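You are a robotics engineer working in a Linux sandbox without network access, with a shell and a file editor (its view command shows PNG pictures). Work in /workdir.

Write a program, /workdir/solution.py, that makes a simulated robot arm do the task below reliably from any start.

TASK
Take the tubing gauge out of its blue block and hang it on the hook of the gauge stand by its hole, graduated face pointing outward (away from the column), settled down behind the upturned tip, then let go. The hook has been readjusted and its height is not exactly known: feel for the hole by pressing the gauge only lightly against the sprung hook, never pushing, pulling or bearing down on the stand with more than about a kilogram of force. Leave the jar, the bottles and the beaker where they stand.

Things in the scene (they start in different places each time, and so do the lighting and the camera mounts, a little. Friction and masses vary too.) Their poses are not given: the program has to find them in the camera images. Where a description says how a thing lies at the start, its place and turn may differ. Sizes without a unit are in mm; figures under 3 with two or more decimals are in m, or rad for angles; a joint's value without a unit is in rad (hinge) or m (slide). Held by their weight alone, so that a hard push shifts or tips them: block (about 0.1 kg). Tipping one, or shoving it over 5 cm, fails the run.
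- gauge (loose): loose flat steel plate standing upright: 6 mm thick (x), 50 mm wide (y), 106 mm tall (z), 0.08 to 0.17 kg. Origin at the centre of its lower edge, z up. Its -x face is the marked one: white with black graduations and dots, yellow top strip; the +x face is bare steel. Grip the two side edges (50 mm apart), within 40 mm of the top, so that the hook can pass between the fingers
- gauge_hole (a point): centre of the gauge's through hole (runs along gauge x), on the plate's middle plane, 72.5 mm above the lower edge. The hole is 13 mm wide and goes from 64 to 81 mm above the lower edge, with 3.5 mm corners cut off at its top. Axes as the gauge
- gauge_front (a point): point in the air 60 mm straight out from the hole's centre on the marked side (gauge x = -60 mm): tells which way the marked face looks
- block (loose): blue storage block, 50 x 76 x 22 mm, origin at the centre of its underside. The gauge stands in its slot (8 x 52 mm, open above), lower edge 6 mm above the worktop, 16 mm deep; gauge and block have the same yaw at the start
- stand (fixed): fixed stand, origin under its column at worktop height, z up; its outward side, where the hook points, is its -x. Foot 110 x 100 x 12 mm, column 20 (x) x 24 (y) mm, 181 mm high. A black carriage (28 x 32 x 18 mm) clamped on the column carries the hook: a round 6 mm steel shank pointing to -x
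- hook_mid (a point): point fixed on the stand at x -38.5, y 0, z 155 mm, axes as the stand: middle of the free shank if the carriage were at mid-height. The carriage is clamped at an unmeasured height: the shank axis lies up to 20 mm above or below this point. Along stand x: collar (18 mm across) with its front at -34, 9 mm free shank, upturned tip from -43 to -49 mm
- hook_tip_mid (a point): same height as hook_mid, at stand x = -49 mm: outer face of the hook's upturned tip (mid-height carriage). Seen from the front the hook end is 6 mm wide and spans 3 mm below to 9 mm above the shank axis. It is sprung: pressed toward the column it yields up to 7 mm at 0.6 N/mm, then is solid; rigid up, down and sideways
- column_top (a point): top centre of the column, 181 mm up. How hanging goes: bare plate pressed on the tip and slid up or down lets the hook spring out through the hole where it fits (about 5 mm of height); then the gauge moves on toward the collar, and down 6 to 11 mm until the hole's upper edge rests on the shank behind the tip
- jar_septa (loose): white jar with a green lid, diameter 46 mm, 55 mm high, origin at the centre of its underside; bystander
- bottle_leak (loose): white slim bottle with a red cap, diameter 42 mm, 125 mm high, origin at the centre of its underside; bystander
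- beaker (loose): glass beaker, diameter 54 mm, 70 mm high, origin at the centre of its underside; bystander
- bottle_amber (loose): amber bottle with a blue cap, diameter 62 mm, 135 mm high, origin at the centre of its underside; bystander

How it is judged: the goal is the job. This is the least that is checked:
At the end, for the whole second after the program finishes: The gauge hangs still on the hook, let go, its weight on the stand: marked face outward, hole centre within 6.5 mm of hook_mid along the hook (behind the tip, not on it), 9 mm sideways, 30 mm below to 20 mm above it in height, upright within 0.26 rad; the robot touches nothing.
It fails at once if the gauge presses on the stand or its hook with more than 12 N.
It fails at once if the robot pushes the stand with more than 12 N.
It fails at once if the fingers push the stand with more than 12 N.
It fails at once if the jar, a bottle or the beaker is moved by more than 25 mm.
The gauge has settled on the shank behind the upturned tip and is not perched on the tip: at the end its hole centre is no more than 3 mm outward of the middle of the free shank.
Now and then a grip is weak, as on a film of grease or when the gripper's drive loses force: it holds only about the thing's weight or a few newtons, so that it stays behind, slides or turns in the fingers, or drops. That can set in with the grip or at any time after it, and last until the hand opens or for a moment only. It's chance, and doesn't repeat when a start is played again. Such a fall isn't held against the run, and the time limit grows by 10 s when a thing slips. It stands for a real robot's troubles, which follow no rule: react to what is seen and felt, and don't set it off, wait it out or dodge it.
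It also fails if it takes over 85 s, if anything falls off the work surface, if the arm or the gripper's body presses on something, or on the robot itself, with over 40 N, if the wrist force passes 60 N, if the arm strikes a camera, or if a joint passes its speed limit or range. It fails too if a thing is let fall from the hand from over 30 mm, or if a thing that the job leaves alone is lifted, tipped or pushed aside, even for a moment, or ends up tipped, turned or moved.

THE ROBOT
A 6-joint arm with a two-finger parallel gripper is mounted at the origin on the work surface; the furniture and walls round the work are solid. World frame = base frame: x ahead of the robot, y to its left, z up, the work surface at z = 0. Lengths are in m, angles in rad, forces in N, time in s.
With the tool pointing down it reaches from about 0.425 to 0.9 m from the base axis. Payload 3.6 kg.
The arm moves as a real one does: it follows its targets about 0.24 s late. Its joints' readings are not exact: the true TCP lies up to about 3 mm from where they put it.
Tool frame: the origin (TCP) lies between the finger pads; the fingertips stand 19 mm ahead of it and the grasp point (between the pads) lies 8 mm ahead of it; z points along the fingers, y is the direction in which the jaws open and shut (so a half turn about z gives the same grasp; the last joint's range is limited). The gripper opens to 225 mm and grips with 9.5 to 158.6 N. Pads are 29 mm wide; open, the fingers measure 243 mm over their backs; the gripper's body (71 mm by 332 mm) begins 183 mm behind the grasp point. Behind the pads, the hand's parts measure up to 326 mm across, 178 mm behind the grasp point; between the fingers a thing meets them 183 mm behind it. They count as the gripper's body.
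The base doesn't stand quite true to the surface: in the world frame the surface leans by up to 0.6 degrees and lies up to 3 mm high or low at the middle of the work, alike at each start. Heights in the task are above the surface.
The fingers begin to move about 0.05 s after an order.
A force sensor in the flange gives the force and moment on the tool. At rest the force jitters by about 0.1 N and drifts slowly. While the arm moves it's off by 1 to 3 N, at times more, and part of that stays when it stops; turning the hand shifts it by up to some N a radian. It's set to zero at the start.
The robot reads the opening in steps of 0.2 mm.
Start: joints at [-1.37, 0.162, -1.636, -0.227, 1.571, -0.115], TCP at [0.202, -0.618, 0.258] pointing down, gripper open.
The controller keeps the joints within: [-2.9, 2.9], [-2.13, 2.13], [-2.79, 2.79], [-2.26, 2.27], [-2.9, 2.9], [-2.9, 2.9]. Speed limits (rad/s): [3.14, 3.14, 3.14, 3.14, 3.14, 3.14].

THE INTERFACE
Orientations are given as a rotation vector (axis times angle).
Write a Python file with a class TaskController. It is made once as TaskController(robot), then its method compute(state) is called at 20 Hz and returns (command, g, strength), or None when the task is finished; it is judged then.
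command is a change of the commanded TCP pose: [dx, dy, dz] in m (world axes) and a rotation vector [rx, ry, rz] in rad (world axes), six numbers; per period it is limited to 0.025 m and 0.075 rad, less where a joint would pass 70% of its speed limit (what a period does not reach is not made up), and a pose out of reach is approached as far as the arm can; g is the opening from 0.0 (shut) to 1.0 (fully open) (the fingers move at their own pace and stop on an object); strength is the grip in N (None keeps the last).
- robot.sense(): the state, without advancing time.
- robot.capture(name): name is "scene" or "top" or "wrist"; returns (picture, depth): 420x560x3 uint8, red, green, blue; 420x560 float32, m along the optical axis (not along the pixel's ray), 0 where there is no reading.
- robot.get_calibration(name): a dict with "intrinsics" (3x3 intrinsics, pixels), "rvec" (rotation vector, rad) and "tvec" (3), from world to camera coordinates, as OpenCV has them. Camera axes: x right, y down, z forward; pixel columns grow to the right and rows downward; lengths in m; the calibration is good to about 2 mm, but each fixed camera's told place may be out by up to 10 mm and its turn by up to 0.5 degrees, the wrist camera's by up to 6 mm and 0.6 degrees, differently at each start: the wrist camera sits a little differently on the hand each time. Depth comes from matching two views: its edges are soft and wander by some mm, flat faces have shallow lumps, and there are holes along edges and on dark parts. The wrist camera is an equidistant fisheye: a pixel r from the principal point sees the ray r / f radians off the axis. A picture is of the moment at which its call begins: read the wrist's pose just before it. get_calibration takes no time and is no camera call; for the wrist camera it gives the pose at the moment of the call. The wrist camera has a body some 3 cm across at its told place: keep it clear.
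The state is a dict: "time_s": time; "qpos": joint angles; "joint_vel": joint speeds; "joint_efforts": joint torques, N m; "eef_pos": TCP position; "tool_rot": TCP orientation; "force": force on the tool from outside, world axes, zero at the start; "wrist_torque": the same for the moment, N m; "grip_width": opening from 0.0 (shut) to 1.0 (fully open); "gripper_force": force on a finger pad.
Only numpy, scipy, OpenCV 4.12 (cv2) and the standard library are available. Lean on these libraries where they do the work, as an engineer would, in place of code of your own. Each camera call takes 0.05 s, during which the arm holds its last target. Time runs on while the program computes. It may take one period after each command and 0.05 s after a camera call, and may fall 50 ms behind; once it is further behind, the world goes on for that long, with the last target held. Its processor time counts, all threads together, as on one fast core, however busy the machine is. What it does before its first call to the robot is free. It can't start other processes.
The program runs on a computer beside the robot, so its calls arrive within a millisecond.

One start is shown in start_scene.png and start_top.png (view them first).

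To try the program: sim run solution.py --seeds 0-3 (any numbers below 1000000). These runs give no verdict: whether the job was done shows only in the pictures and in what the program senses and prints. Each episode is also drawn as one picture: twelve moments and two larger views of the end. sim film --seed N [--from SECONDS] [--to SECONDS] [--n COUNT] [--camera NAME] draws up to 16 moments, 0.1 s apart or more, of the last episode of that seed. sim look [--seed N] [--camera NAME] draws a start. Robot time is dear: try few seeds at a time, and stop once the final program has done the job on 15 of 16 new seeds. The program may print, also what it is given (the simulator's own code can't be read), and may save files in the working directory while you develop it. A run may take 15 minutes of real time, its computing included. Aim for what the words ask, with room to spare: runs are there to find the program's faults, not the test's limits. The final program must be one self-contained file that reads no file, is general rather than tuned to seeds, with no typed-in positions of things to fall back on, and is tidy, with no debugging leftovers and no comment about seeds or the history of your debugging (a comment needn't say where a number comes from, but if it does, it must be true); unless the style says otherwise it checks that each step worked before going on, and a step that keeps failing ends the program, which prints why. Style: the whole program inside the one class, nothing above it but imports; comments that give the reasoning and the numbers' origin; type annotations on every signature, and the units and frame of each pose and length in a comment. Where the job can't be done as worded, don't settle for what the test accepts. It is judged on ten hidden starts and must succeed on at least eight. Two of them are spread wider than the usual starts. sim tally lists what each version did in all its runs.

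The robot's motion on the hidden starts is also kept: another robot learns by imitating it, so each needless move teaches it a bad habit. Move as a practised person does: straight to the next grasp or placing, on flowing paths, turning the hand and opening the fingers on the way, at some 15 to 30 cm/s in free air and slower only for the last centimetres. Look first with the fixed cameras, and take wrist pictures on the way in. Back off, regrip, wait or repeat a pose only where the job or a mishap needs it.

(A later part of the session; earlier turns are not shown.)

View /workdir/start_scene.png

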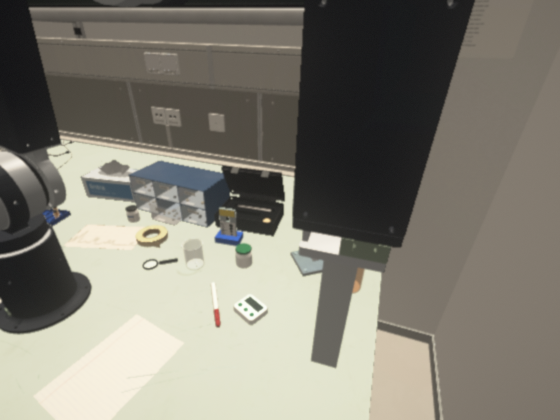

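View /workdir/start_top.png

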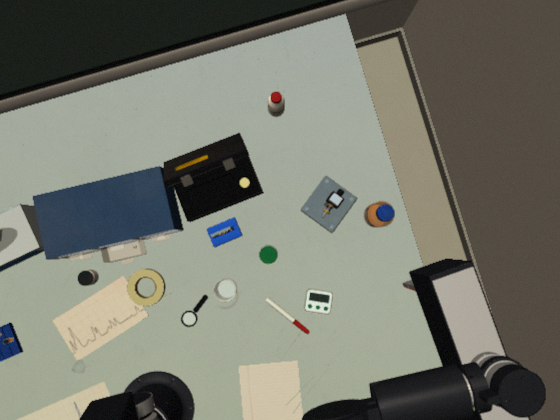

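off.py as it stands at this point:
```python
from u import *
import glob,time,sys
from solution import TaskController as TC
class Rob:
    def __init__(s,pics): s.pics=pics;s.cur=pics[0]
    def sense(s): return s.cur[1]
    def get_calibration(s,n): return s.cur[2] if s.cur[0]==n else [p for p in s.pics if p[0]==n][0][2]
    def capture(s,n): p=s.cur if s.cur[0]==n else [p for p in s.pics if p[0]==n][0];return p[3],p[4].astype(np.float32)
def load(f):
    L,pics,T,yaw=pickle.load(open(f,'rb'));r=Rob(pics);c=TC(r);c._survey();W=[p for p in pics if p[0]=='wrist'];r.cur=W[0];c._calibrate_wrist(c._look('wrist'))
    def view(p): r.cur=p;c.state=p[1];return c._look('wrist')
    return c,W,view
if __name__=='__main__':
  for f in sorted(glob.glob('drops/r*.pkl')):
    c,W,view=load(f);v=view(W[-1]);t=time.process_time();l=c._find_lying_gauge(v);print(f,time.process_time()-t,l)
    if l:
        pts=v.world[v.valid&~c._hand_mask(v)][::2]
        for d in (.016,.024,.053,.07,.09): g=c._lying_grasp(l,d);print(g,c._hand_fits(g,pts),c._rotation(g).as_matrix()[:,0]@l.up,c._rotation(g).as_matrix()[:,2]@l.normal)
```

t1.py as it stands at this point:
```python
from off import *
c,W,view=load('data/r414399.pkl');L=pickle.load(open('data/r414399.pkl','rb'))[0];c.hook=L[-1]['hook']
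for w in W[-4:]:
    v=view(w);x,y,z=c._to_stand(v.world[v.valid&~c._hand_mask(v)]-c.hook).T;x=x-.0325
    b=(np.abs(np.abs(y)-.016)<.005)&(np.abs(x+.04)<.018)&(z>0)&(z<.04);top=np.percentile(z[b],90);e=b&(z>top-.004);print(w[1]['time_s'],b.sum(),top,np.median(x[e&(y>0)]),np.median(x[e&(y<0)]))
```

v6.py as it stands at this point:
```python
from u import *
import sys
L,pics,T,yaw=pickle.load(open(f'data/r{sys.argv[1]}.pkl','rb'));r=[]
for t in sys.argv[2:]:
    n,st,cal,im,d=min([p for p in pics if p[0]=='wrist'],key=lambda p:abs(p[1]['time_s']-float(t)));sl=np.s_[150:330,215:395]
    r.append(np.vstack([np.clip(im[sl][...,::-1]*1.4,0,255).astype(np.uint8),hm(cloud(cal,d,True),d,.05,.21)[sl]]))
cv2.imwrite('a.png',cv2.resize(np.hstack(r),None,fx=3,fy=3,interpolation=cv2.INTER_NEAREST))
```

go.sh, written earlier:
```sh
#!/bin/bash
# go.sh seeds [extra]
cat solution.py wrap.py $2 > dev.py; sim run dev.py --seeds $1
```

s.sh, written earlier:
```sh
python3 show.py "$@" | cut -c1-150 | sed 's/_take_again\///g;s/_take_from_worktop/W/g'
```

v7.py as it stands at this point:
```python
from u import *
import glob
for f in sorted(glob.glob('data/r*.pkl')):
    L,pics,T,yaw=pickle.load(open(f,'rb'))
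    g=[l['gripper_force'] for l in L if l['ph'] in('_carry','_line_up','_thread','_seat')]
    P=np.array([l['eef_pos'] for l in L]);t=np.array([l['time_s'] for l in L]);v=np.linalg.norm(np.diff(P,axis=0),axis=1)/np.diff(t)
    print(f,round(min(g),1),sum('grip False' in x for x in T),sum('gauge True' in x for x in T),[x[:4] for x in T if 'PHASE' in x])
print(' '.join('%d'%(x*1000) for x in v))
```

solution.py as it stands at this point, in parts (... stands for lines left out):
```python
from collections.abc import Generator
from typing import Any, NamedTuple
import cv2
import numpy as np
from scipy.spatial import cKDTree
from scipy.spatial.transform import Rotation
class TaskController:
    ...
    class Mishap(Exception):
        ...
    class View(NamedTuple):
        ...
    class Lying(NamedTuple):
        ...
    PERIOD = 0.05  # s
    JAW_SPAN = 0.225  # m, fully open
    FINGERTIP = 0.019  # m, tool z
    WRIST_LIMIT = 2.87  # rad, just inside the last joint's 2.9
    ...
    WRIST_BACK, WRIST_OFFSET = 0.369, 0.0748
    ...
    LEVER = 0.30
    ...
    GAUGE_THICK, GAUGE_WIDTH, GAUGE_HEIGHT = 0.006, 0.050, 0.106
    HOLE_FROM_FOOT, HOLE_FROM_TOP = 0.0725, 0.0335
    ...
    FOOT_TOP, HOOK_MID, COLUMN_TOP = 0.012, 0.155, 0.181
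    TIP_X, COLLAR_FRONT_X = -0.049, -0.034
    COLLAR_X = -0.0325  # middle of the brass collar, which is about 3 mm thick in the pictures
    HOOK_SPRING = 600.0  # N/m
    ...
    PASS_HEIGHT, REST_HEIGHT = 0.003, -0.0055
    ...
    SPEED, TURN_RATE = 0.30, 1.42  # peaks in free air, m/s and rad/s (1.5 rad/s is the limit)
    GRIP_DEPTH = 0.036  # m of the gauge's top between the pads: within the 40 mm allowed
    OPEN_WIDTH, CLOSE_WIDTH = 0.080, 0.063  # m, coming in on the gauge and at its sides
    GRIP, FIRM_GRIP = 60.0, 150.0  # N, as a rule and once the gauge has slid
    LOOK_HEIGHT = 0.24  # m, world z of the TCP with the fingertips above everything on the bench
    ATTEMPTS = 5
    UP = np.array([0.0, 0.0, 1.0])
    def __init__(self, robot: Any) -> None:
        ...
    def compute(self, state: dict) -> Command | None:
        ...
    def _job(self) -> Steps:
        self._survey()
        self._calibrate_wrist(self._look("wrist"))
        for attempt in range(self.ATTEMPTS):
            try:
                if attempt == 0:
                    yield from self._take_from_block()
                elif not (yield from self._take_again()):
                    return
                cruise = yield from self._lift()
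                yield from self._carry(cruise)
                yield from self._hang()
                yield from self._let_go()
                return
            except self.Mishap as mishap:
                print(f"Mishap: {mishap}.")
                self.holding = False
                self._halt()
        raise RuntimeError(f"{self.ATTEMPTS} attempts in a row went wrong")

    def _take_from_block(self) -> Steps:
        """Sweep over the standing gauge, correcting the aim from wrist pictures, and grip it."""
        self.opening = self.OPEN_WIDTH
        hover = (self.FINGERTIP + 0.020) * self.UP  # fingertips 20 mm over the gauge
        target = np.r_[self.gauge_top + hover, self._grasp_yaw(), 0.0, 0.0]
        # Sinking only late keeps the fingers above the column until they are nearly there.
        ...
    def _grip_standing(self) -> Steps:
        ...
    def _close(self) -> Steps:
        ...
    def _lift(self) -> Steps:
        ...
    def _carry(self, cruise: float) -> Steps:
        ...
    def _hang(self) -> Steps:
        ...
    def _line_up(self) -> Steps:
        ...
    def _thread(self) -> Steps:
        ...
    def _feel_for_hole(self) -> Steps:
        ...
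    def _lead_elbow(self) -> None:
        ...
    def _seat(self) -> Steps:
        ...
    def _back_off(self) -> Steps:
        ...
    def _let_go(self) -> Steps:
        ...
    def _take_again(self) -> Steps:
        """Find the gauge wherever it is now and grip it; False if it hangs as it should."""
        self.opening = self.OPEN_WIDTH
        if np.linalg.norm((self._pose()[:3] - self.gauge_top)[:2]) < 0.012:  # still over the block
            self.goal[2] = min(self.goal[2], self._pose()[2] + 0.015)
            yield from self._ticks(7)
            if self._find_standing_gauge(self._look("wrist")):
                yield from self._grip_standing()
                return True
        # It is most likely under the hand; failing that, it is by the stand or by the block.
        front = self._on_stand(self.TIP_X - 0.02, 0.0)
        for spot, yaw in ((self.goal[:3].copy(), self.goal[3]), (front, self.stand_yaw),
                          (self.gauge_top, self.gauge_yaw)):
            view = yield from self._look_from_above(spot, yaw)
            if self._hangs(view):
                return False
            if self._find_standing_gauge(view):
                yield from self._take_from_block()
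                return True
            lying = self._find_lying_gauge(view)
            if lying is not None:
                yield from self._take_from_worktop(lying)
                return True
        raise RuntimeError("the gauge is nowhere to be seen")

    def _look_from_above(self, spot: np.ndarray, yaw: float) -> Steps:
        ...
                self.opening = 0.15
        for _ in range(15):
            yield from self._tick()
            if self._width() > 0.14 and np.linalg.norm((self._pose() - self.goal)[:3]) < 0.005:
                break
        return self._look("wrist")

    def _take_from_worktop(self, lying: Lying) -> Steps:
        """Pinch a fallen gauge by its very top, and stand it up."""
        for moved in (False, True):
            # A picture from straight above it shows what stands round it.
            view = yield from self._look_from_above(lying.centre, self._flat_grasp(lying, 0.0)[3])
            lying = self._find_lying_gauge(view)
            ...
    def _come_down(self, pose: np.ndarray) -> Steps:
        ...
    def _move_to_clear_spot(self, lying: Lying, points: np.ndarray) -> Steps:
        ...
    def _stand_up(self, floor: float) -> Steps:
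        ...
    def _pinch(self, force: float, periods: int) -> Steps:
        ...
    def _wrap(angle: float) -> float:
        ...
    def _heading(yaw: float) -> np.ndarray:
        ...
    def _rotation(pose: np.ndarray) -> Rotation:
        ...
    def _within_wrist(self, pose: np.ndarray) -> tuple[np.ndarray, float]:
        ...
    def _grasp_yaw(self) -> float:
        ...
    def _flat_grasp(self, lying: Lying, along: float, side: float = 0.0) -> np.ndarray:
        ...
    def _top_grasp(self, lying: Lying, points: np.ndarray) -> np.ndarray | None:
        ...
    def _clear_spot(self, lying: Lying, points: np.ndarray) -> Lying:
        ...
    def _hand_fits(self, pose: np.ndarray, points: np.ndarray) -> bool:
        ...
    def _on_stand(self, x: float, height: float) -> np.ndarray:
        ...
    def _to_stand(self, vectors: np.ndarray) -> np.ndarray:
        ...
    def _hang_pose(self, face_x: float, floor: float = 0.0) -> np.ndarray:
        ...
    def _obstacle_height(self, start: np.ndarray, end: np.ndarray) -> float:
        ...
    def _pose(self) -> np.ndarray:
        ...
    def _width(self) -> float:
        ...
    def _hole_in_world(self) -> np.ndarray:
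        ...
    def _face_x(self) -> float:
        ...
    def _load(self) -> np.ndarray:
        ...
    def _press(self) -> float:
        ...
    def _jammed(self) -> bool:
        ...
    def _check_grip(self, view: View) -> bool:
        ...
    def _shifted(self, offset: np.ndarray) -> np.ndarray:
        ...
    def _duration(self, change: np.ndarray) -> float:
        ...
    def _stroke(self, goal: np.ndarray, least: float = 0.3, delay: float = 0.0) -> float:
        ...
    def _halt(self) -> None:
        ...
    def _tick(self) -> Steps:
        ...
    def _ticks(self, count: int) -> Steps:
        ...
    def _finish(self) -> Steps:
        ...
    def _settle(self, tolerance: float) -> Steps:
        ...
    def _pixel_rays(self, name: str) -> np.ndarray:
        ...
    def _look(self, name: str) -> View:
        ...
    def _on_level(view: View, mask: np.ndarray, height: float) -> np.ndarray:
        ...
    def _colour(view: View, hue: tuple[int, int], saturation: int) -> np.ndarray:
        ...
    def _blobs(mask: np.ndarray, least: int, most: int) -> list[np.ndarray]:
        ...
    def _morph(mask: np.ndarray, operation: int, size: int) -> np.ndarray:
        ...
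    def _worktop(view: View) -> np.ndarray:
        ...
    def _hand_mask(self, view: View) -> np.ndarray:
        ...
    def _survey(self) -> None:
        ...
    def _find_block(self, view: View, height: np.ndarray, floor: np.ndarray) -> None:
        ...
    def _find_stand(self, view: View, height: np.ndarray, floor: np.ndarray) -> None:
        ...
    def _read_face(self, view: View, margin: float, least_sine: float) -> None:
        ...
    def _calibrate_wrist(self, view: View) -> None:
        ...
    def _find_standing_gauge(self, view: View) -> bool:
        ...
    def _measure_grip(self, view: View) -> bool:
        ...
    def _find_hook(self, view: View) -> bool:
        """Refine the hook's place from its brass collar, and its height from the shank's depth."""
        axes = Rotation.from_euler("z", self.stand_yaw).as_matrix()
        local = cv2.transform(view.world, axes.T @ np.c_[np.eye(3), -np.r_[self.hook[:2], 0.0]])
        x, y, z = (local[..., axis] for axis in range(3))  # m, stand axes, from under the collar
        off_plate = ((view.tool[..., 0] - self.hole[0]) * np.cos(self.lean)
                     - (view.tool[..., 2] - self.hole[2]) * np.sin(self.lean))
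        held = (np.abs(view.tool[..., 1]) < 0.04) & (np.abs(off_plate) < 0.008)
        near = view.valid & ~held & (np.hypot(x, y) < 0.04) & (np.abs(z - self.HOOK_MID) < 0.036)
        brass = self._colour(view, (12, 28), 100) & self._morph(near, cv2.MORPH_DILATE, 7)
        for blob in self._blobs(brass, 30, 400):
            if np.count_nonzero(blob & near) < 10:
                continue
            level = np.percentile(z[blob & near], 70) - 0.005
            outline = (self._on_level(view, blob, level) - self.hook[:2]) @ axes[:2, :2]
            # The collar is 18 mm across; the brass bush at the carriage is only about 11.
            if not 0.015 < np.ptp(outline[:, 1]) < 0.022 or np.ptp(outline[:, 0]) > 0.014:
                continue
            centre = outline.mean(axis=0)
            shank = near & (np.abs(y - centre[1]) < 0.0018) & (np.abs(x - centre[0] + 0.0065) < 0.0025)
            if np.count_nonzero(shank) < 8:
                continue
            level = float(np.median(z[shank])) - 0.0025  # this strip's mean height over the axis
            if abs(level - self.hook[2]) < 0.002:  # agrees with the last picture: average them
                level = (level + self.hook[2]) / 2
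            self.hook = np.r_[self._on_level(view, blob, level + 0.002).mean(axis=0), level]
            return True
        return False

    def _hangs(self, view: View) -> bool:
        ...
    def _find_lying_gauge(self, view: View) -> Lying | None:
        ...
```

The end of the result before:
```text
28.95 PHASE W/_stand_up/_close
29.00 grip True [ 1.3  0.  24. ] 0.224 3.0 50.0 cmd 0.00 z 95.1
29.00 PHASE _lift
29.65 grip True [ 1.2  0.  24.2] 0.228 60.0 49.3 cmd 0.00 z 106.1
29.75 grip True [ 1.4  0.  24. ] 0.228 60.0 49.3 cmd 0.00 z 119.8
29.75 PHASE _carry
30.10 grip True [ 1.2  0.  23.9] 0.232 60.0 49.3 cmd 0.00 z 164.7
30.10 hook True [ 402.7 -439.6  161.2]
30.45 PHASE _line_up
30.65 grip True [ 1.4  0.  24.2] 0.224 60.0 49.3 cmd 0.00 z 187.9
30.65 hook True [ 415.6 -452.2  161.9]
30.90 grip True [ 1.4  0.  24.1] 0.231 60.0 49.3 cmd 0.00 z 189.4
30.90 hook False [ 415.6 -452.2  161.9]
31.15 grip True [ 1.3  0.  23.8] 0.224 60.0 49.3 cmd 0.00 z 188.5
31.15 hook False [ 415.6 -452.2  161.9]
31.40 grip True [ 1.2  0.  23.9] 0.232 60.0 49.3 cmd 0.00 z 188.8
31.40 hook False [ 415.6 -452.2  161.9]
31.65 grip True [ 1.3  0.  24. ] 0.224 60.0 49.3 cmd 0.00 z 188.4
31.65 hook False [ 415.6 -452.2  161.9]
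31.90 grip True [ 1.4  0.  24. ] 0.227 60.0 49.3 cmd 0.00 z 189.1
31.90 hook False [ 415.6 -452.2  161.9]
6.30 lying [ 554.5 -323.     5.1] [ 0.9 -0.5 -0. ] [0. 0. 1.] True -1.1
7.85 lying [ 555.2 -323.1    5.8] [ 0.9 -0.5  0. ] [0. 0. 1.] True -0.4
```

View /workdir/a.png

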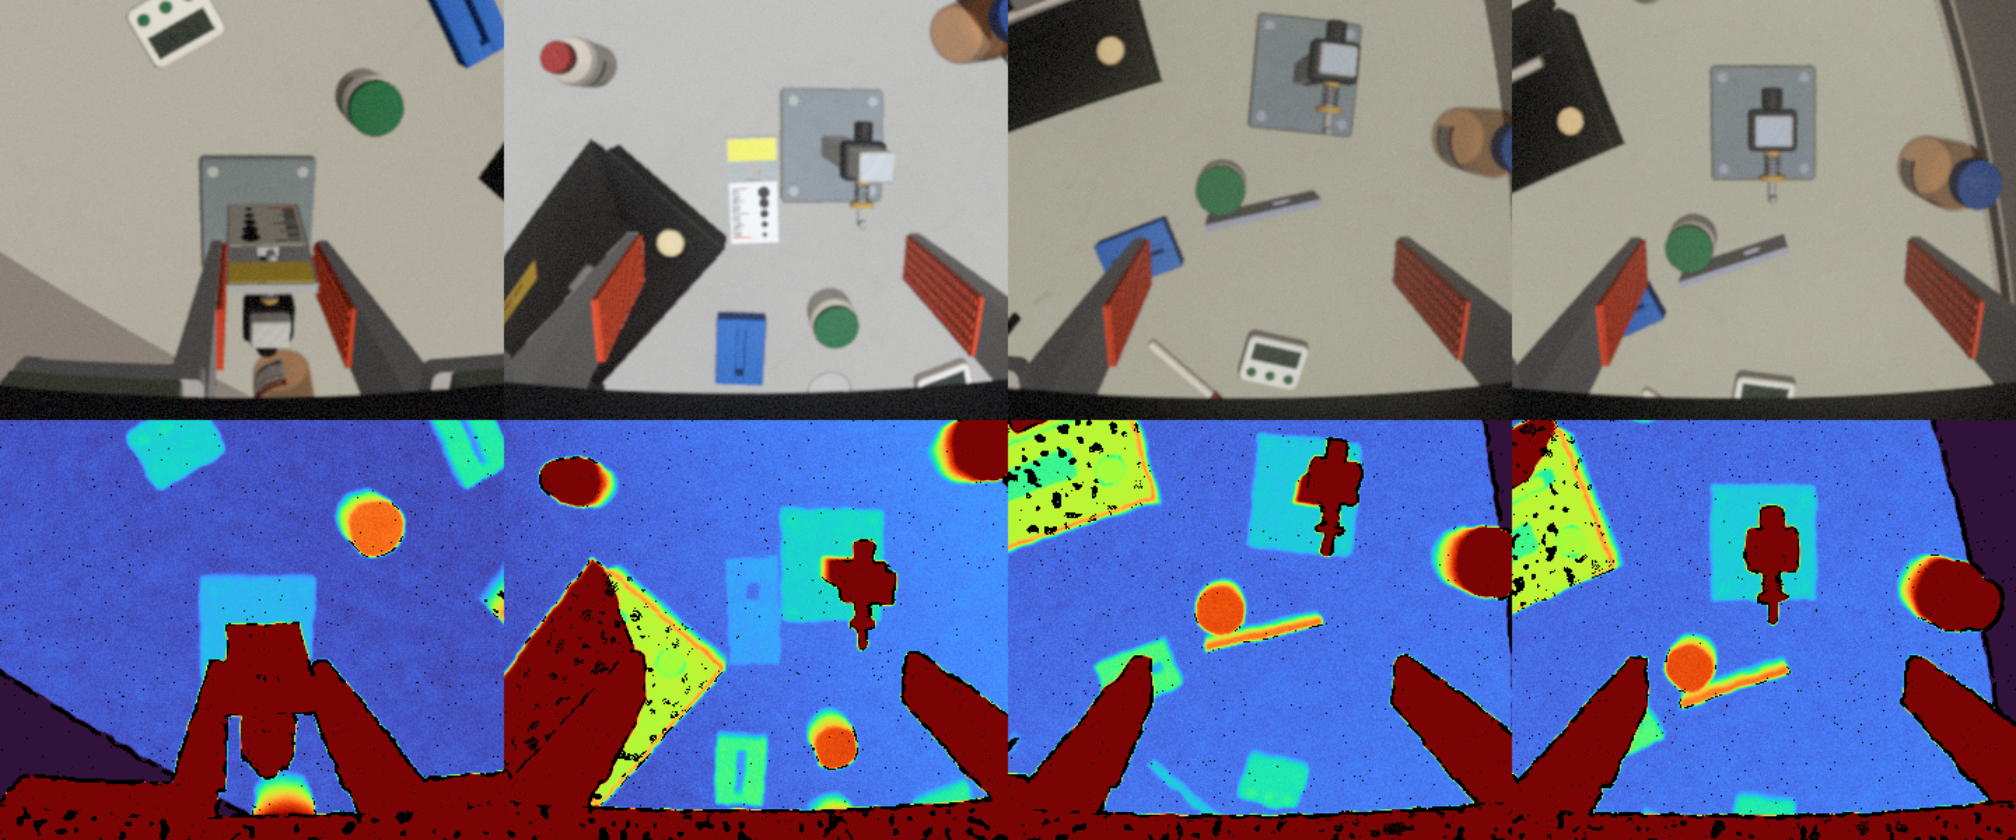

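```bash
cd /workdir; cat > t1.py <<'E'
from off import *
import pickle
L,pics,T,yaw=pickle.load(open('data/r380442.pkl','rb'))
print([round(p[1]['time_s'],2) for p in pics][-22:])
E
python3 t1.py; python3 v6.py 380442 30.05 30.6 30.85
```

View /workdir/a.png

```text
[29.65, 29.75, 30.1, 30.65, 30.9, 31.15, 31.4, 31.65, 31.9, 32.15, 32.4, 32.65, 32.9, 33.15, 33.4, 33.65, 33.9, 34.15, 34.4, 34.65, 34.9, 35.15]
```

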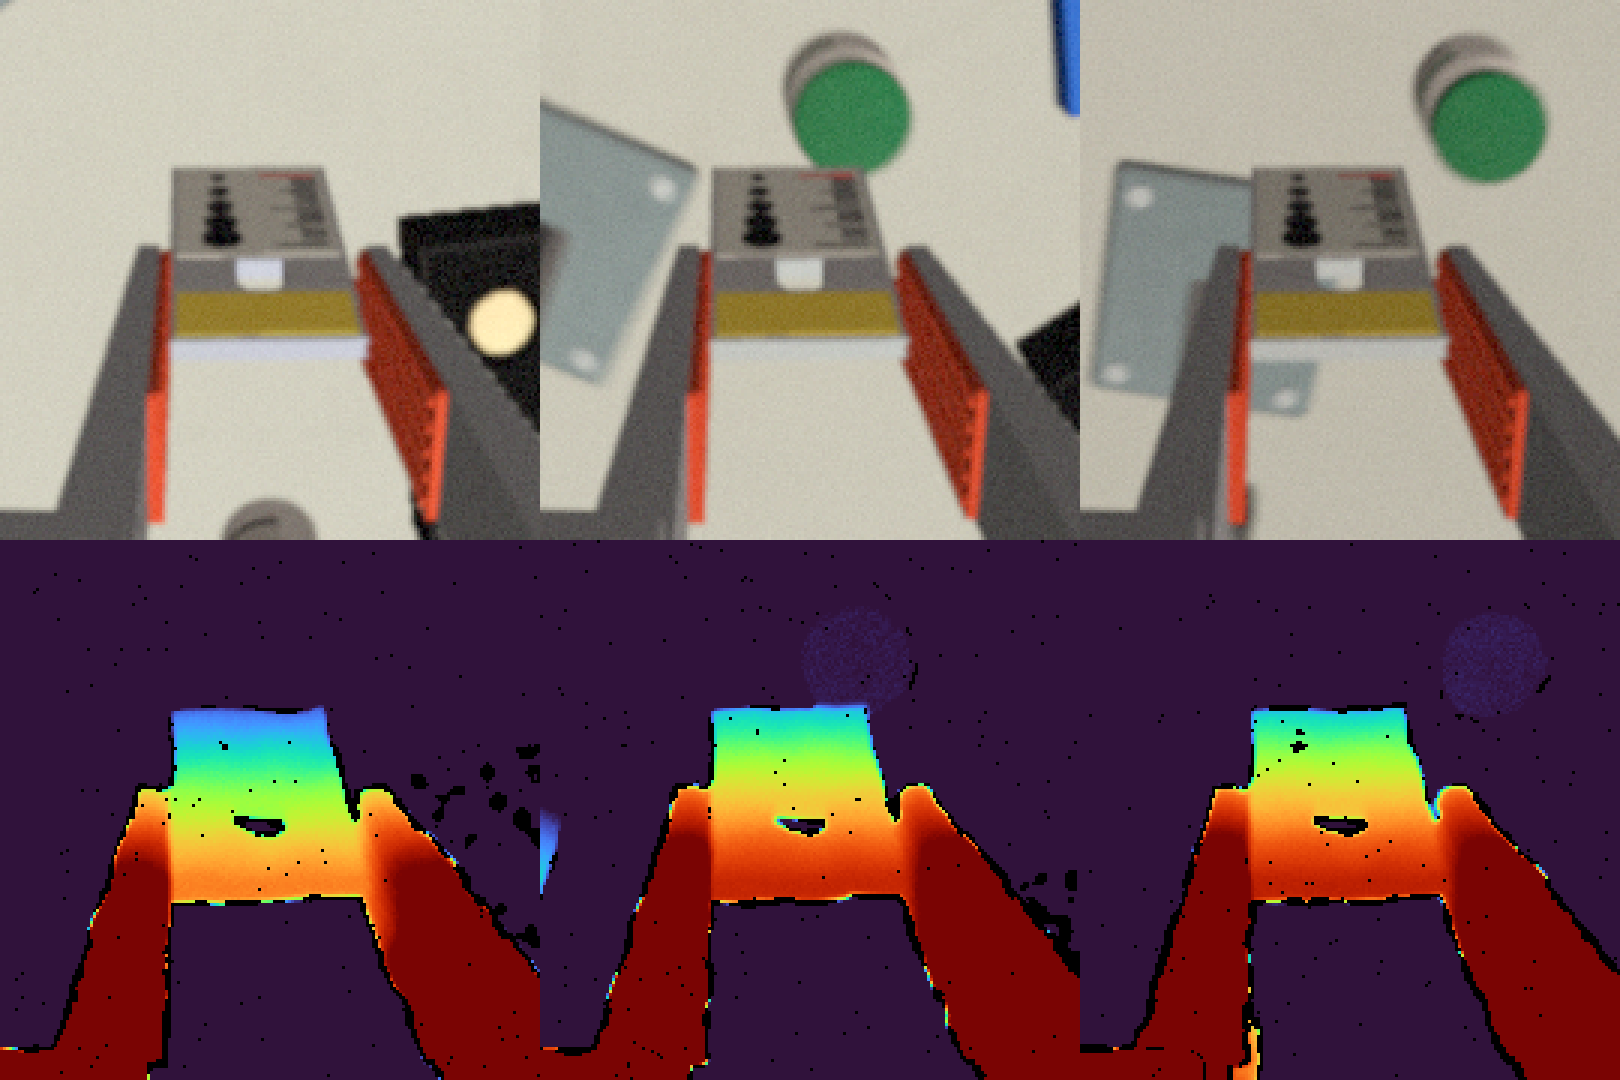

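```bash
cd /workdir; python3 - <<'E'
s=open('solution.py').read()
s=s.replace('''            # The collar is 18 mm across; the brass bush at the carriage is only about 11.
            if not 0.015 < np.ptp(outline[:, 1]) < 0.022 or np.ptp(outline[:, 0]) > 0.014:
                continue
            centre = outline.mean(axis=0)
            shank = near & (np.abs(y - centre[1]) < 0.0018) & (np.abs(x - centre[0] + 0.0065) < 0.0025)
            if np.count_nonzero(shank) < 8:
                continue
''','''            if not 0.015 < np.ptp(outline[:, 1]) < 0.022 or np.ptp(outline[:, 0]) > 0.014:  # 18 mm across
                continue
            centre = outline.mean(axis=0)
            behind, aside = x - centre[0], np.abs(y - centre[1])
            shank = near & (aside < 0.0018) & (np.abs(behind + 0.0065) < 0.0025)
            # The smaller brass bush can look as wide from aside, but has the carriage right behind it.
            carriage = near & (np.abs(aside - 0.012) < 0.003) & (np.abs(behind - 0.008) < 0.003)
            if np.count_nonzero(shank) < 8 or np.count_nonzero(carriage) > 8:
                continue
''')
open('solution.py','w').write(s)
E
cat > t1.py <<'E'
from off import *
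for f in glob.glob('data/r*.pkl')+glob.glob('keep/r*.pkl'):
    L,pics,T,yaw=pickle.load(open(f,'rb'))
    if not pics: continue
    c,W,view=load(f);o=[]
    hs=[l for l in L if 'hook' in l and l['ph'].startswith('_line')]
    if not hs: continue
    for w in W:
        l=min(L,key=lambda l:abs(l['time_s']-w[1]['time_s']))
        if l['ph'].startswith(('_carry','_line')):
            c.hook=hs[0]['hook'].copy() if '380442' not in f else np.array([.4027,-.4396,.161]);h=c.hook.copy();v=view(w);c._measure_grip(v);o.append('%.0f'%(1e3*np.linalg.norm(c.hook-h)) if c._find_hook(v) else '-')
    print(f,*o)
E
python3 t1.py
F='s/_take_again\///g;s/_take_from_worktop/W/g;s/_take_from_block/B/g;s/[0-9.]*:W.\(_stand_up\)[/_pinch]* //g'
mv data/r* keep/; ./go.sh 100-111 | grep -v -e printed -e drawn -e peaks | sed "$F"
```

```text
data/r445416.pkl - - 17 18 18 18 16 16 16 17 18 18 18 18
data/r439459.pkl 3 - 1 1 0 1 2 2 2
data/r423355.pkl 0 0 - - - - -
data/r380442.pkl - - 1 2 0 - - - - - - - - - - - - - - - - - -
data/r359401.pkl - 0
keep/r445416.pkl - - 17 18 18 18
keep/r415338.pkl 1 1 0 0 1 1
keep/r439459.pkl - - 1 1 0 1 2 2 2 2 2
keep/r414399.pkl 12 - - - - - - 12 13 12 12 13 12
seed 100: ran (15.0 s)
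    HANGS True
    tag 434369 | 0.00:B 3.05:B/_grip_standing 4.05:B/_grip_standing/_close 4.25:_lift 4.90:_carry 6.65:_line_up 9.35:_thread 11.00:_seat 12.65:_let_go 13.65: gyaw 1.18
    flip False gmin 60 lift dev 1.6 F 7.6; _thread y -0.2..-0.1 z 2.8..3.2 xmax -40.8 F 1.0; _seat y -0.4..-0.1 z -5.3..3.1 xmax -36.4 F 1.3; rel F 3.2 y -0.3
seed 101: ran (12.0 s)
    HANGS True
    tag 387418 | 0.00:B 2.50:B/_grip_standing 3.60:B/_grip_standing/_close 3.80:_lift 4.45:_carry 5.25:_line_up 6.20:_thread 7.90:_seat 9.65:_let_go 10.65: gyaw -1.24
    flip False gmin 60 lift dev 1.7 F 7.8; _thread y -1.3..-0.4 z 3.0..4.0 xmax -41.5 F 1.5; _seat y -0.9..0.5 z -5.6..3.0 xmax -36.8 F 1.5; rel F 3.5 y -0.5
seed 102: ran (11.6 s)
    HANGS True
    tag 390440 | 0.00:B 2.25:B/_grip_standing 3.35:B/_grip_standing/_close 3.55:_lift 4.20:_carry 4.90:_line_up 5.85:_thread 7.50:_seat 9.25:_let_go 10.25: gyaw -0.47
    flip False gmin 60 lift dev 1.6 F 8.2; _thread y -0.1..-0.1 z 3.0..3.0 xmax -41.4 F 0.9; _seat y -0.7..0.4 z -5.7..3.0 xmax -36.6 F 1.4; rel F 3.1 y -0.3
seed 103: ran (11.4 s)
    HANGS True
    tag 374408 | 0.00:B 2.25:B/_grip_standing 3.35:B/_grip_standing/_close 3.55:_lift 4.20:_carry 4.90:_line_up 5.85:_thread 7.55:_seat 9.05:_let_go 10.05: gyaw 0.2
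    flip False gmin 60 lift dev 1.6 F 7.7; _thread y -0.4..-0.3 z 3.0..3.1 xmax -41.4 F 1.1; _seat y -1.2..0.8 z -4.8..3.0 xmax -37.0 F 1.3; rel F 2.0 y -0.4
seed 104: ran (12.1 s)
    HANGS True
    tag 396375 | 0.00:B 2.80:B/_grip_standing 3.85:B/_grip_standing/_close 4.05:_lift 4.70:_carry 5.40:_line_up 6.35:_thread 8.05:_seat 9.75:_let_go 10.75: gyaw -0.79
    flip False gmin 60 lift dev 1.8 F 10.2; _thread y -0.2..-0.2 z 3.0..3.0 xmax -41.3 F 1.0; _seat y -0.4..-0.1 z -5.4..3.0 xmax -36.6 F 1.7; rel F 3.2 y -0.3
seed 105: ran (11.55 s)
    HANGS True
    tag 385318 | 0.00:B 2.25:B/_grip_standing 3.35:B/_grip_standing/_close 3.55:_lift 4.20:_carry 4.90:_line_up 5.85:_thread 7.50:_seat 9.20:_let_go 10.20: gyaw 2.6
    flip False gmin 7 lift dev 1.7 F 4.3; _thread y -0.9..-0.2 z 3.1..4.0 xmax -41.5 F 1.1; _seat y -0.5..0.2 z -5.1..3.1 xmax -36.7 F 1.4; rel F 4.2 y -0.4
seed 106: ran (13.0 s)
    HANGS True
    tag 376473 | 0.00:B 2.00:B/_grip_standing 3.10:B/_grip_standing/_close 3.30:_lift 3.95:_carry 5.55:_line_up 7.25:_thread 8.95:_seat 10.70:_let_go 11.65: gyaw -2.02
    flip False gmin 60 lift dev 1.7 F 8.0; _thread y -0.3..-0.1 z 3.0..3.0 xmax -41.2 F 1.3; _seat y -0.5..0.5 z -5.2..3.0 xmax -36.9 F 1.6; rel F 2.9 y -0.4
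seed 107: ran (13.1 s)
    HANGS True
    tag 341450 | 0.00:B 3.05:B/_grip_standing 4.10:B/_grip_standing/_close 4.30:_lift 4.95:_carry 6.25:_line_up 7.20:_thread 8.95:_seat 10.75:_let_go 11.75: gyaw 1.34
    flip False gmin 60 lift dev 1.9 F 8.6; _thread y -0.4..-0.2 z 3.0..3.2 xmax -41.1 F 1.5; _seat y -1.0..0.6 z -5.5..3.0 xmax -36.9 F 1.6; rel F 4.6 y -0.6
seed 108: ran (13.15 s)
    HANGS True
    tag 348384 | 0.00:B 3.05:B/_grip_standing 4.10:B/_grip_standing/_close 4.30:_lift 5.00:_carry 6.65:_line_up 7.60:_thread 9.30:_seat 10.85:_let_go 11.80: gyaw 1.32
    flip False gmin 60 lift dev 2.0 F 7.4; _thread y 0.0..0.0 z 3.0..3.0 xmax -41.2 F 1.3; _seat y -0.5..0.0 z -5.0..3.0 xmax -36.8 F 1.9; rel F 2.5 y -0.4
seed 109: ran (11.7 s)
    HANGS True
    tag 435435 | 0.00:B 2.35:B/_grip_standing 3.35:B/_grip_standing/_close 3.55:_lift 4.20:_carry 4.90:_line_up 5.85:_thread 7.55:_seat 9.40:_let_go 10.35: gyaw -0.81
    flip False gmin 60 lift dev 1.5 F 10.1; _thread y -0.3..-0.3 z 3.0..3.0 xmax -41.3 F 1.3; _seat y -0.6..0.0 z -5.8..3.0 xmax -36.9 F 2.3; rel F 3.5 y -0.6
seed 110: ran (36.65 s)
    Mishap: the gauge slips and stays behind.
    Mishap: the fingers did not close on the gauge's side edges.
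    HANGS False
    HANGS True
    tag 427365 | 0.00:B 2.80:B/_grip_standing 3.80:B/_grip_standing/_close 4.00:_lift 4.45:_take_again 4.85:_grip_standing 5.80:_grip_standing/_close 6.80:_take_again 7.15:_look_from_above 8.35:W/_look_from_above 9.00:W/_move_to_clear_spot/_come_down 12.30:W/_move_to_clear_spot/_close 12.50:W/_move_to_clear_spot 13.65:W/_move_to_clear_spot/_come_down 17.30:W/_move_to_clear_spot 17.50:W/_look_from_above 19.20:W/_come_down 28.05:W/_stand_up/_close 28.10:_lift 28.90:_carry 29.90:_line_up 30.85:_thread 32.55:_seat 34.35:_let_go 35.30: gyaw 0.29
    flip False gmin 3 lift dev 251.0 F 13.8; _thread y -0.3..-0.2 z 3.0..3.0 xmax -41.3 F 0.8; _seat y -0.6..0.1 z -5.3..3.0 xmax -36.9 F 1.7; rel F 4.5 y -0.6
seed 111: ran (12.05 s)
    HANGS True
    tag 359458 | 0.00:B 2.50:B/_grip_standing 3.60:B/_grip_standing/_close 3.80:_lift 4.45:_carry 5.30:_line_up 6.25:_thread 7.95:_seat 9.70:_let_go 10.70: gyaw 0.87
    flip False gmin 60 lift dev 1.9 F 7.7; _thread y -1.1..-0.1 z 3.0..3.9 xmax -40.8 F 1.2; _seat y -1.1..0.5 z -5.5..3.0 xmax -36.9 F 1.6; rel F 4.4 y -0.6
12 run
```

```bash
cd /workdir; ./s.sh 427365 3.9 7.2 | awk '$1>3.7 && $1<8.5' | cut -c1-140; ./s.sh 434369 | grep hook; ./s.sh 385318 | head -12; sim film --seed 110 --from 4.0 --to 7.3 --n 16 --camera wrist; cat > t2.py <<'E'
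from off import *
for f in sorted(glob.glob('data/r*.pkl')+glob.glob('keep/r*.pkl')):
    L,pics,T,yaw=pickle.load(open(f,'rb'))
    if not pics: continue
    c,W,view=load(f);v=c._look('scene');margin=.03
    sight=v.eye-c.gauge_top;facing=c._heading(c.gauge_yaw)@sight/np.linalg.norm(sight)
    off=v.world-(c.gauge_top-.01*c.UP);near=v.valid&(np.abs(off[...,2])<margin)&(np.hypot(off[...,0],off[...,1])<.025+margin)
    print(f,round(facing,2),near.sum(),(near&c._colour(v,(17,33),110)).sum(),(near&c._colour(v,(17,33),60)).sum(),c.face_known,round(c._wrap(c.gauge_yaw),2),[t.split(']')[1][:7] for t in T if 'gauge True' in t][-1:])
E
python3 t2.py
```

View /workdir/pics/part_0_110.png

```text
3.80 PHASE _take_from_block/_grip_standing/_close
4.00 PHASE _lift
4.45 grip True [-1.1  0.  19.7] 0.008 150.0 48.7 cmd 0.00 z 102.4
4.45 PHASE _take_again
4.85 gauge True [ 409.9 -225.4  116.7] 0.294 at [ 0.1 -0.1  0.5  2.   1.1  0.3]
4.85 PHASE _grip_standing
5.80 PHASE _grip_standing/_close
6.80 PHASE _take_again
7.15 gauge False [ 409.9 -225.4  116.7] 0.294 at [-0.1 -0.5  0.5 -0.1  1.2  0. ]
7.15 PHASE _look_from_above
8.35 gauge False [ 409.9 -225.4  116.7] 0.294 at [-0.  -0.5 -0.8 -0.1  1.   0.3]
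8.35 lying [ 371.9 -236.6   16.2] [-0.9 -0.3 -0.2] [-0.2 -0.1  1. ] False -0.6
8.35 PHASE W/_look_from_above
3.90 _take_from_blo err [-0.5 -0.5  0.3] hole [-177.8  113.4  -76. ] F [0. 0. 0.] M [0. 0. 0.] 60.1 0.0
3.95 _take_from_blo err [-0.8 -0.4 -1.1] hole [-177.7  113.4  -76.4] F [ 0.3  0.6 -0.2] M [-0.01 -0.02  0.02] 54.6 0.0
4.00 _lift err [-1.3 -0.3 -2.4] hole [-177.7  113.4  -76.5] F [0.6 1.  1.1] M [-0.08 -0.2   0.02] 49.3 61.2
4.05 _lift err [-1.7 -0.3 -3.6] hole [-177.7  113.4  -76.5] F [0.1 0.  1.3] M [0.   0.05 0.01] 49.3 60.0
4.10 _lift err [-2.2 -0.2 -4.8] hole [-177.7  113.4  -76.5] F [-0.2  0.4  1.2] M [0.02 0.02 0.01] 49.3 60.0
4.15 _lift err [-2.6 -0.1 -6.7] hole [-177.7  113.4  -76.5] F [0.  0.4 1.3] M [0.02 0.06 0.01] 49.3 60.0
4.20 _lift err [ -3.3   0.  -10. ] hole [-178.1  113.5  -76.7] F [0.1 0.5 2.4] M [-0.25 -0.2   0.03] 49.5 32.9
4.25 _lift err [ -4.2   0.3 -14.5] hole [-178.8  113.8  -77.1] F [-0.4 -0.3  1. ] M [-0.29 -0.17  0.01] 49.8 15.5
4.30 _lift err [ -4.6   0.6 -19.1] hole [-179.2  114.   -76.9] F [ 0.5 -1.4 -1.9] M [-0.21 -0.08 -0.  ] 49.8 14.1
4.35 _lift err [ -4.4   0.9 -23.1] hole [-179.   114.4  -75.5] F [-0.9 -0.6 -3.3] M [ 0.01  0.   -0.02] 49.8 13.9
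4.40 _lift err [ -3.7   0.9 -26.4] hole [-178.2  114.4  -72.8] F [ 0.2 -0.3 -2.6] M [ 0.07 -0.04  0.  ] 48.7 149.7
4.45 _take_again err [ -2.8   0.7 -15. ] hole [-178.2  113.6  -72.3] F [-0.7  0.7 -1.6] M [-0.02 -0.04  0.02] 48.7 150.0
4.55 _take_again err [-1.2  0.3 -6. ] hole [-176.6  113.1  -63.3] F [-0.3 -1.  -0.4] M [-0.02  0.09 -0.03] 48.7 150.0
4.60 _take_again err [-0.3  0.1 -2.3] hole [-175.7  112.9  -59.6] F [-0.5  0.   3.2] M [-0.   -0.01 -0.01] 51.7 0.0
4.65 _take_again err [ 0.3 -0.1 -0.3] hole [-175.1  112.7  -57.6] F [-0.4 -0.5  2.4] M [-0.02 -0.02  0.  ] 57.1 0.0
4.70 _take_again err [ 0.4 -0.2  0.4] hole [-175.   112.7  -56.8] F [-0.4 -0.5  0.6] M [-0.01  0.03  0.01] 63.3 0.0
4.75 _take_again err [ 0.2 -0.1  0.5] hole [-175.1  112.7  -56.7] F [-0.3 -0.6  0.3] M [ 0.    0.06 -0.  ] 69.9 0.0
4.80 _take_again err [ 0.1 -0.1  0.5] hole [-175.3  112.7  -56.8] F [-0.2 -0.3 -0.1] M [ 0.02  0.02 -0.01] 76.1 0.0
4.85 _g err [0.6 0.2 0.8] hole [-175.3  112.7  -56.8] F [ 0.1 -0.4 -0.1] M [ 0.01  0.03 -0.  ] 78.6 0.0
4.95 _g err [1.9 1.1 1.5] hole [-175.3  112.7  -56.8] F [-0.  -0.2  0.3] M [ 0.02  0.01 -0.01] 79.9 0.0
5.00 _g err [4.  2.4 2.6] hole [-175.3  112.8  -56.8] F [-0.3 -0.4  0.2] M [0.01 0.01 0.01] 79.9 0.0
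5.05 _g err [6.7 4.1 4. ] hole [-175.3  112.8  -56.8] F [ 0.1 -0.2  0.2] M [ 0.03 -0.02 -0.04] 77.1 0.0
5.10 _g err [9.9 6.  5.9] hole [-175.2  112.7  -56.6] F [ 0.9 -0.3 -0.1] M [ 0.03 -0.1  -0.02] 71.6 0.0
5.15 _g err [13.4  8.1  8.2] hole [-175.   112.6  -56.1] F [-0.2  1.3 -0.2] M [ 0.23 -0.09 -0.01] 66.3 0.0
5.20 _g err [16.3  9.7 10.1] hole [-175.7  112.   -56. ] F [1.  0.7 1.4] M [ 0.07 -0.13  0.  ] 64.1 0.0
5.25 _g err [17.9 10.9 10.9] hole [-177.6  111.   -57.1] F [1.  0.4 1.7] M [ 0.08 -0.08 -0.02] 63.5 0.0
5.30 _g err [18.9 11.5 11.2] hole [-180.1  109.5  -58.5] F [-0.5 -0.1  0.1] M [ 0.07 -0.07 -0.02] 63.1 0.0
5.35 _g err [19.  11.7 11.1] hole [-183.   107.7  -60.3] F [ 1.1 -0.  -0.2] M [ 0.06 -0.   -0.  ] 63.1 0.0
5.40 _g err [18.5 11.4 10.7] hole [-186.3  105.7  -62.2] F [-0.5 -0.1  0.3] M [ 0.03 -0.01 -0.01] 63.0 0.0
5.45 _g err [17.2 10.6  9.9] hole [-189.6  103.6  -64.1] F [-0.2 -0.6  0.6] M [-0.01  0.02  0.  ] 63.0 0.0
5.50 _g err [15.2  9.3  8.7] hole [-193.   101.4  -66. ] F [0.2 0.2 0.5] M [-0.03  0.03  0.03] 63.0 0.0
5.55 _g err [12.5  7.6  7.2] hole [-196.2   99.4  -67.7] F [ 0.8 -0.6 -0.3] M [-0.02  0.09 -0.  ] 63.0 0.0
5.60 _g err [9.6 5.7 5.6] hole [-199.1   97.6  -69.3] F [-0.3  0.   0.1] M [-0.04  0.08 -0.01] 63.0 0.0
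5.65 _g err [7.1 4.2 4.2] hole [-201.6   96.   -70.7] F [-0.3 -0.5 -0.1] M [-0.05  0.08 -0.01] 63.0 0.0
5.70 _g err [5.1 2.9 3.1] hole [-203.6   94.7  -71.8] F [-0.3 -0.1  0.1] M [-0.05  0.12  0.  ] 63.0 0.0
5.75 _g err [3.6 2.  2.3] hole [-205.1   93.8  -72.6] F [ 0.5 -0.4  0.3] M [-0.06  0.1   0.01] 63.0 0.0
5.80 _g err [2.4 1.3 1.6] hole [-205.3   93.7  -70. ] F [ 0.4 -0.5  0.2] M [-0.04  0.09  0.02] 63.0 0.0
5.85 _g err [1.5 0.9 0.6] hole [-206.    93.2  -70.4] F [-0.3 -0.8  0.4] M [-0.02  0.05 -0.01] 63.0 0.0
5.90 _g err [ 0.7  0.6 -0.5] hole [-206.5   92.9  -70.6] F [-0.  -0.2  0.9] M [ 0.    0.   -0.01] 60.1 0.0
5.95 _g err [-0.1  0.5 -1.7] hole [-206.8   92.7  -70.7] F [-0.  -0.3  0.3] M [ 0.01 -0.   -0.02] 54.6 0.0
6.00 _g err [-0.6  0.4 -2.8] hole [-206.9   92.5  -70.6] F [-0.3 -0.8 -0.3] M [ 0.04  0.02 -0.03] 48.3 0.0
6.05 _g err [-1.   0.3 -3.7] hole [-206.8   92.3  -70.3] F [ 0.  -0.4 -0.1] M [ 0.03 -0.01 -0.02] 41.7 0.0
6.10 _g err [-1.3  0.3 -4.5] hole [-206.7   92.2  -69.9] F [-0.1 -0.3  0.4] M [ 0.04 -0.02 -0.02] 35.0 0.0
6.15 _g err [-1.6  0.3 -5.1] hole [-206.5   92.1  -69.5] F [ 0.5 -0.7  1.1] M [-0.01 -0.14 -0.02] 28.4 0.0
6.20 _g err [-2.7  0.7 -6.1] hole [-207.4   92.4  -69.6] F [0.4 0.4 0.7] M [-0.03 -0.05  0.01] 21.6 0.0
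6.25 _g err [-4.   1.1 -6.8] hole [-208.5   92.9  -69.8] F [-1.   0.6 -1.9] M [0.08 0.1  0.  ] 14.8 0.0
6.30 _g err [-3.9  1.1 -6.2] hole [-208.3   92.8  -69. ] F [-0.4  0.5 -0.2] M [ 0.02  0.02 -0.01] 8.1 0.0
6.35 _g err [-3.1  0.8 -4.8] hole [-207.5   92.5  -67.6] F [-0.5 -0.9  0.6] M [ 0.01 -0.01 -0.01] 2.8 0.0
6.40 _g err [-2.3  0.4 -3.5] hole [-206.7   92.2  -66.2] F [-0.4 -0.3  1.4] M [ 0.   -0.02 -0.01] 1.0 0.0
6.45 _g err [-1.6  0.2 -2.3] hole [-206.    91.9  -65.1] F [-0.3  0.2  0.2] M [-0.02  0.    0.01] 0.5 0.0
6.50 _g err [-1.1 -0.  -1.5] hole [-205.5   91.7  -64.3] F [0.  0.3 0.7] M [-0.03 -0.02  0.  ] 0.5 0.0
6.55 _g err [-0.8 -0.1 -0.9] hole [-205.1   91.6  -63.7] F [ 0.  -0.4  0.8] M [-0.   -0.02 -0.  ] 0.5 0.0
6.60 _g err [-0.5 -0.2 -0.5] hole [-204.9   91.5  -63.3] F [-0.  -0.8  0.7] M [ 0.01 -0.01 -0.01] 0.5 0.0
6.65 _g err [-0.3 -0.3 -0.2] hole [-204.7   91.4  -63. ] F [ 0.1 -0.4  0.8] M [-0.01 -0.01 -0.01] 0.5 0.0
6.70 _g err [-0.2 -0.3 -0. ] hole [-204.6   91.4  -62.8] F [ 0.3 -0.   0.8] M [-0.01  0.    0.  ] 0.5 0.0
6.75 _g err [-0.1 -0.4  0.1] hole [-204.5   91.4  -62.6] F [-0.  -0.1  0.7] M [-0.01  0.02 -0.  ] 0.5 0.0
6.80 _take_again err [-0.1 -0.4  0.2] hole [-204.4   91.3  -62.5] F [0.1 0.1 0.4] M [-0.01 -0.   -0.01] 0.5 0.0
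6.85 _take_again err [-0.  -0.4  0.3] hole [-204.4   91.3  -62.4] F [0.  0.1 0.8] M [-0.01  0.01 -0.  ] 0.5 0.0
6.90 _take_again err [ 0.  -0.4  0.4] hole [-204.4   91.3  -62.4] F [ 0.1 -0.2  1. ] M [-0.04  0.05  0.02] 3.3 0.0
6.95 _take_again err [ 0.  -0.4  0.4] hole [-204.3   91.3  -62.3] F [-0.2  0.1  0.8] M [-0.02  0.04  0.01] 8.8 0.0
7.00 _take_again err [ 0.1 -0.4  0.4] hole [-204.3   91.3  -62.3] F [-0.3  0.3  0.8] M [-0.04  0.03  0.02] 15.1 0.0
7.05 _take_again err [ 0.1 -0.5  0.5] hole [-204.3   91.3  -62.3] F [-0.1  0.3  0.6] M [-0.03  0.05  0.02] 21.8 0.0
7.10 _take_again err [ 0.1 -0.5  0.5] hole [-204.3   91.3  -62.3] F [-0.5  0.   0.9] M [-0.04  0.04  0.  ] 28.4 0.0
7.15 _l err [ 0.1 -0.5 -1.7] hole [-204.3   91.3  -62.3] F [-0.5  0.1  0.7] M [-0.03  0.04  0.01] 35.0 0.0
5.25 hook False [ 455.8 -369.9  155. ]
5.60 hook False [ 455.8 -369.9  155. ]
5.95 hook False [ 455.8 -369.9  155. ]
6.30 hook False [ 455.8 -369.9  155. ]
6.85 hook False [ 455.8 -369.9  155. ]
7.10 hook False [ 455.8 -369.9  155. ]
7.35 hook True [ 460.6 -353.   159.9]
7.60 hook True [ 460.5 -352.1  159.8]
7.85 hook True [ 460.1 -351.5  159.8]
8.10 hook False [ 460.1 -351.5  159.8]
8.35 hook False [ 460.1 -351.5  159.8]
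8.60 hook False [ 460.1 -351.5  159.8]
8.85 hook False [ 460.1 -351.5  159.8]
9.10 hook False [ 460.1 -351.5  159.8]
9.35 hook True [ 460.  -351.8  159.8]
0.00 survey [ 385.4 -267.9  112. ] 2.6 [ 551.2 -318.3  155. ] -0.297
0.00 mount [1.8 5.  0.5]
0.00 PHASE _take_from_block
1.65 gauge True [ 373.7 -280.5  109.9] 2.6 at [ -51.9 -105.   103.6 -211.9    4.5   -1.1]
1.95 gauge False [ 373.7 -280.5  109.9] -0.541 at [-13.  -36.1  81.6 -96.2   1.8  -0.4]
2.25 gauge True [ 375.7 -279.5  110.3] -0.541 at [ -1.6  -9.   49.7 -24.9   8.3  -2.2]
2.25 PHASE _take_from_block/_grip_standing
3.35 PHASE _take_from_block/_grip_standing/_close
3.55 PHASE _lift
4.00 grip True [-0.4  0.  19.2] 0.023 150.0 48.7 cmd 0.00 z 102.5
4.20 grip True [-0.3  0.  19.3] 0.017 150.0 48.7 cmd 0.00 z 119.3
4.20 PHASE _carry
picture: /workdir/pics/part_1_110.png
data/r341450.pkl -0.68 156 75 97 True 1.34 [' 1.341 ']
data/r348384.pkl -0.71 178 83 116 True 1.32 [' 1.324 ']
data/r359458.pkl -0.82 222 116 154 True 0.87 [' 0.865 ']
data/r374408.pkl -0.73 151 80 108 True 0.2 [' 0.202 ']
data/r376473.pkl 0.75 206 0 0 True -2.02 [' -2.017']
data/r385318.pkl 0.23 81 0 20 True 2.6 [' -0.541']
data/r387418.pkl 0.39 82 0 0 True -1.24 [' -1.239']
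data/r390440.pkl -0.3 102 28 45 True -0.47 [' -0.472']
data/r396375.pkl 0.02 24 0 0 False -0.79 [' -0.787']
data/r427365.pkl -0.79 139 79 107 True 0.29 [' 0.294 ']
data/r434369.pkl -0.8 167 75 98 True 1.18 [' 1.175 ']
data/r435435.pkl -0.1 42 0 6 False -0.81 [' -0.814']
keep/r359401.pkl -0.8 203 90 123 True 0.44 [' 0.443 ']
keep/r380442.pkl 0.67 138 0 0 True -1.68 [' -1.684']
keep/r414399.pkl 0.5 124 0 0 True -1.46 [' -1.464']
keep/r415338.pkl 0.2 57 0 0 True -0.99 [' -0.988']
keep/r423355.pkl 0.05 40 0 0 False -0.91 [' -0.912']
keep/r432387.pkl 0.83 178 0 0 True -2.11 [' -2.108']
keep/r439459.pkl 0.88 150 0 0 True -2.38 [' -2.383']
keep/r445416.pkl -0.82 184 64 99 True 0.42 [' 0.419 ']
```

```text
The path /workdir/pics/part_0_110.png does not exist. Please provide a valid path.
```

View /workdir/pics/part_1_110.png

```bash
cd /workdir; cat > t3.py <<'E'
from off import *
# carriage-test statistics for true collar and for the bush
for f in sorted(glob.glob('data/r*.pkl')+glob.glob('keep/r*.pkl')):
    L,pics,T,yaw=pickle.load(open(f,'rb'))
    hs=[l for l in L if 'hook' in l and l['ph'].startswith('_thread')]
    if not pics or not hs: continue
    c,W,view=load(f);h=hs[-1]['hook'];o=[]
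    for w in W:
        l=min(L,key=lambda l:abs(l['time_s']-w[1]['time_s']))
        if l['ph'].startswith(('_line')):
            v=view(w);x,y,z=c._to_stand(v.world[v.valid]-h).T;ok=(np.abs(z+h[2]-.155)<.036)
            def n(x0,a,b,zz): return int((ok&(np.abs(np.abs(y)-.012)<.003)&(x>x0+a)&(x<x0+b)&(z>zz)).sum())
            o.append('%d/%d/%d'%(n(0,.005,.011,-1),n(0,.005,.011,-.002),n(.0165,.005,.011,-.002)))
    print(f[-10:],*o[:10])
E
python3 t3.py
```

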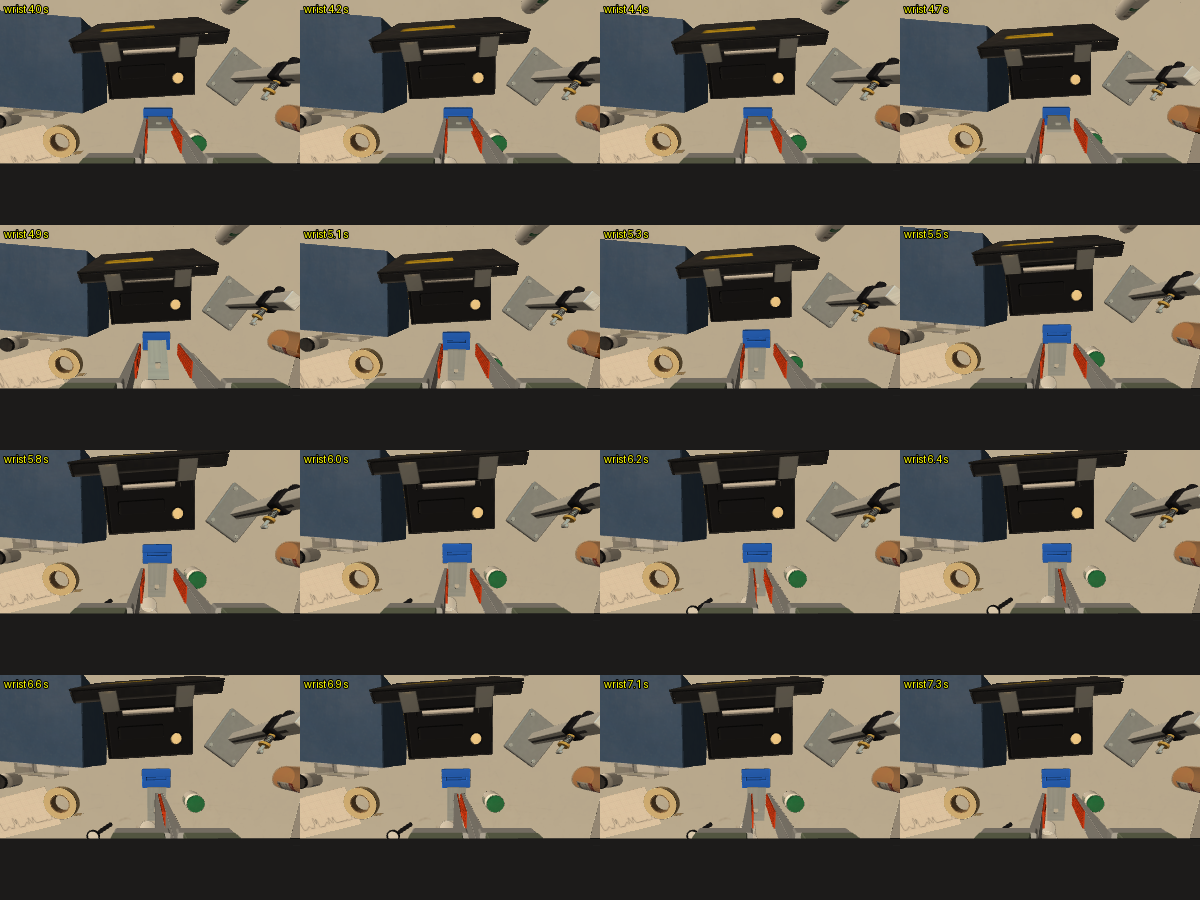

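```text
341450.pkl 0/0/196 0/0/135 0/0/108
348384.pkl 1/0/149 0/0/125 0/0/104
359458.pkl 0/0/173 0/0/130 0/0/98
374408.pkl 3/0/127 0/0/117 0/0/102
376473.pkl 0/0/112 0/0/115 1/0/113 0/0/118 0/0/123 0/0/124
385318.pkl 0/0/152 0/0/130 0/0/104
387418.pkl 2/0/124 0/0/116 0/0/110
390440.pkl 5/0/100 3/0/111 2/0/115
396375.pkl 0/0/128 0/0/135 0/0/121
427365.pkl 0/0/131 0/0/103 0/0/88
434369.pkl 2/0/134 3/0/120 0/0/116 0/0/100 0/0/94 0/0/95 0/0/91 0/0/102 0/0/100 0/0/101
435435.pkl 0/0/125 0/0/120 0/0/118
414399.pkl 0/0/0 2/0/0 10/3/0 2/0/101 6/0/83 0/0/143 4/0/114 3/0/110 2/0/123
415338.pkl 0/0/114 0/0/103 0/0/100
423355.pkl 0/0/0 3/1/5 1/1/91
439459.pkl 0/0/114 0/0/90 0/0/97 0/0/87
445416.pkl 3/0/102 4/0/107 0/0/99 0/0/117 0/0/105 0/0/106
```

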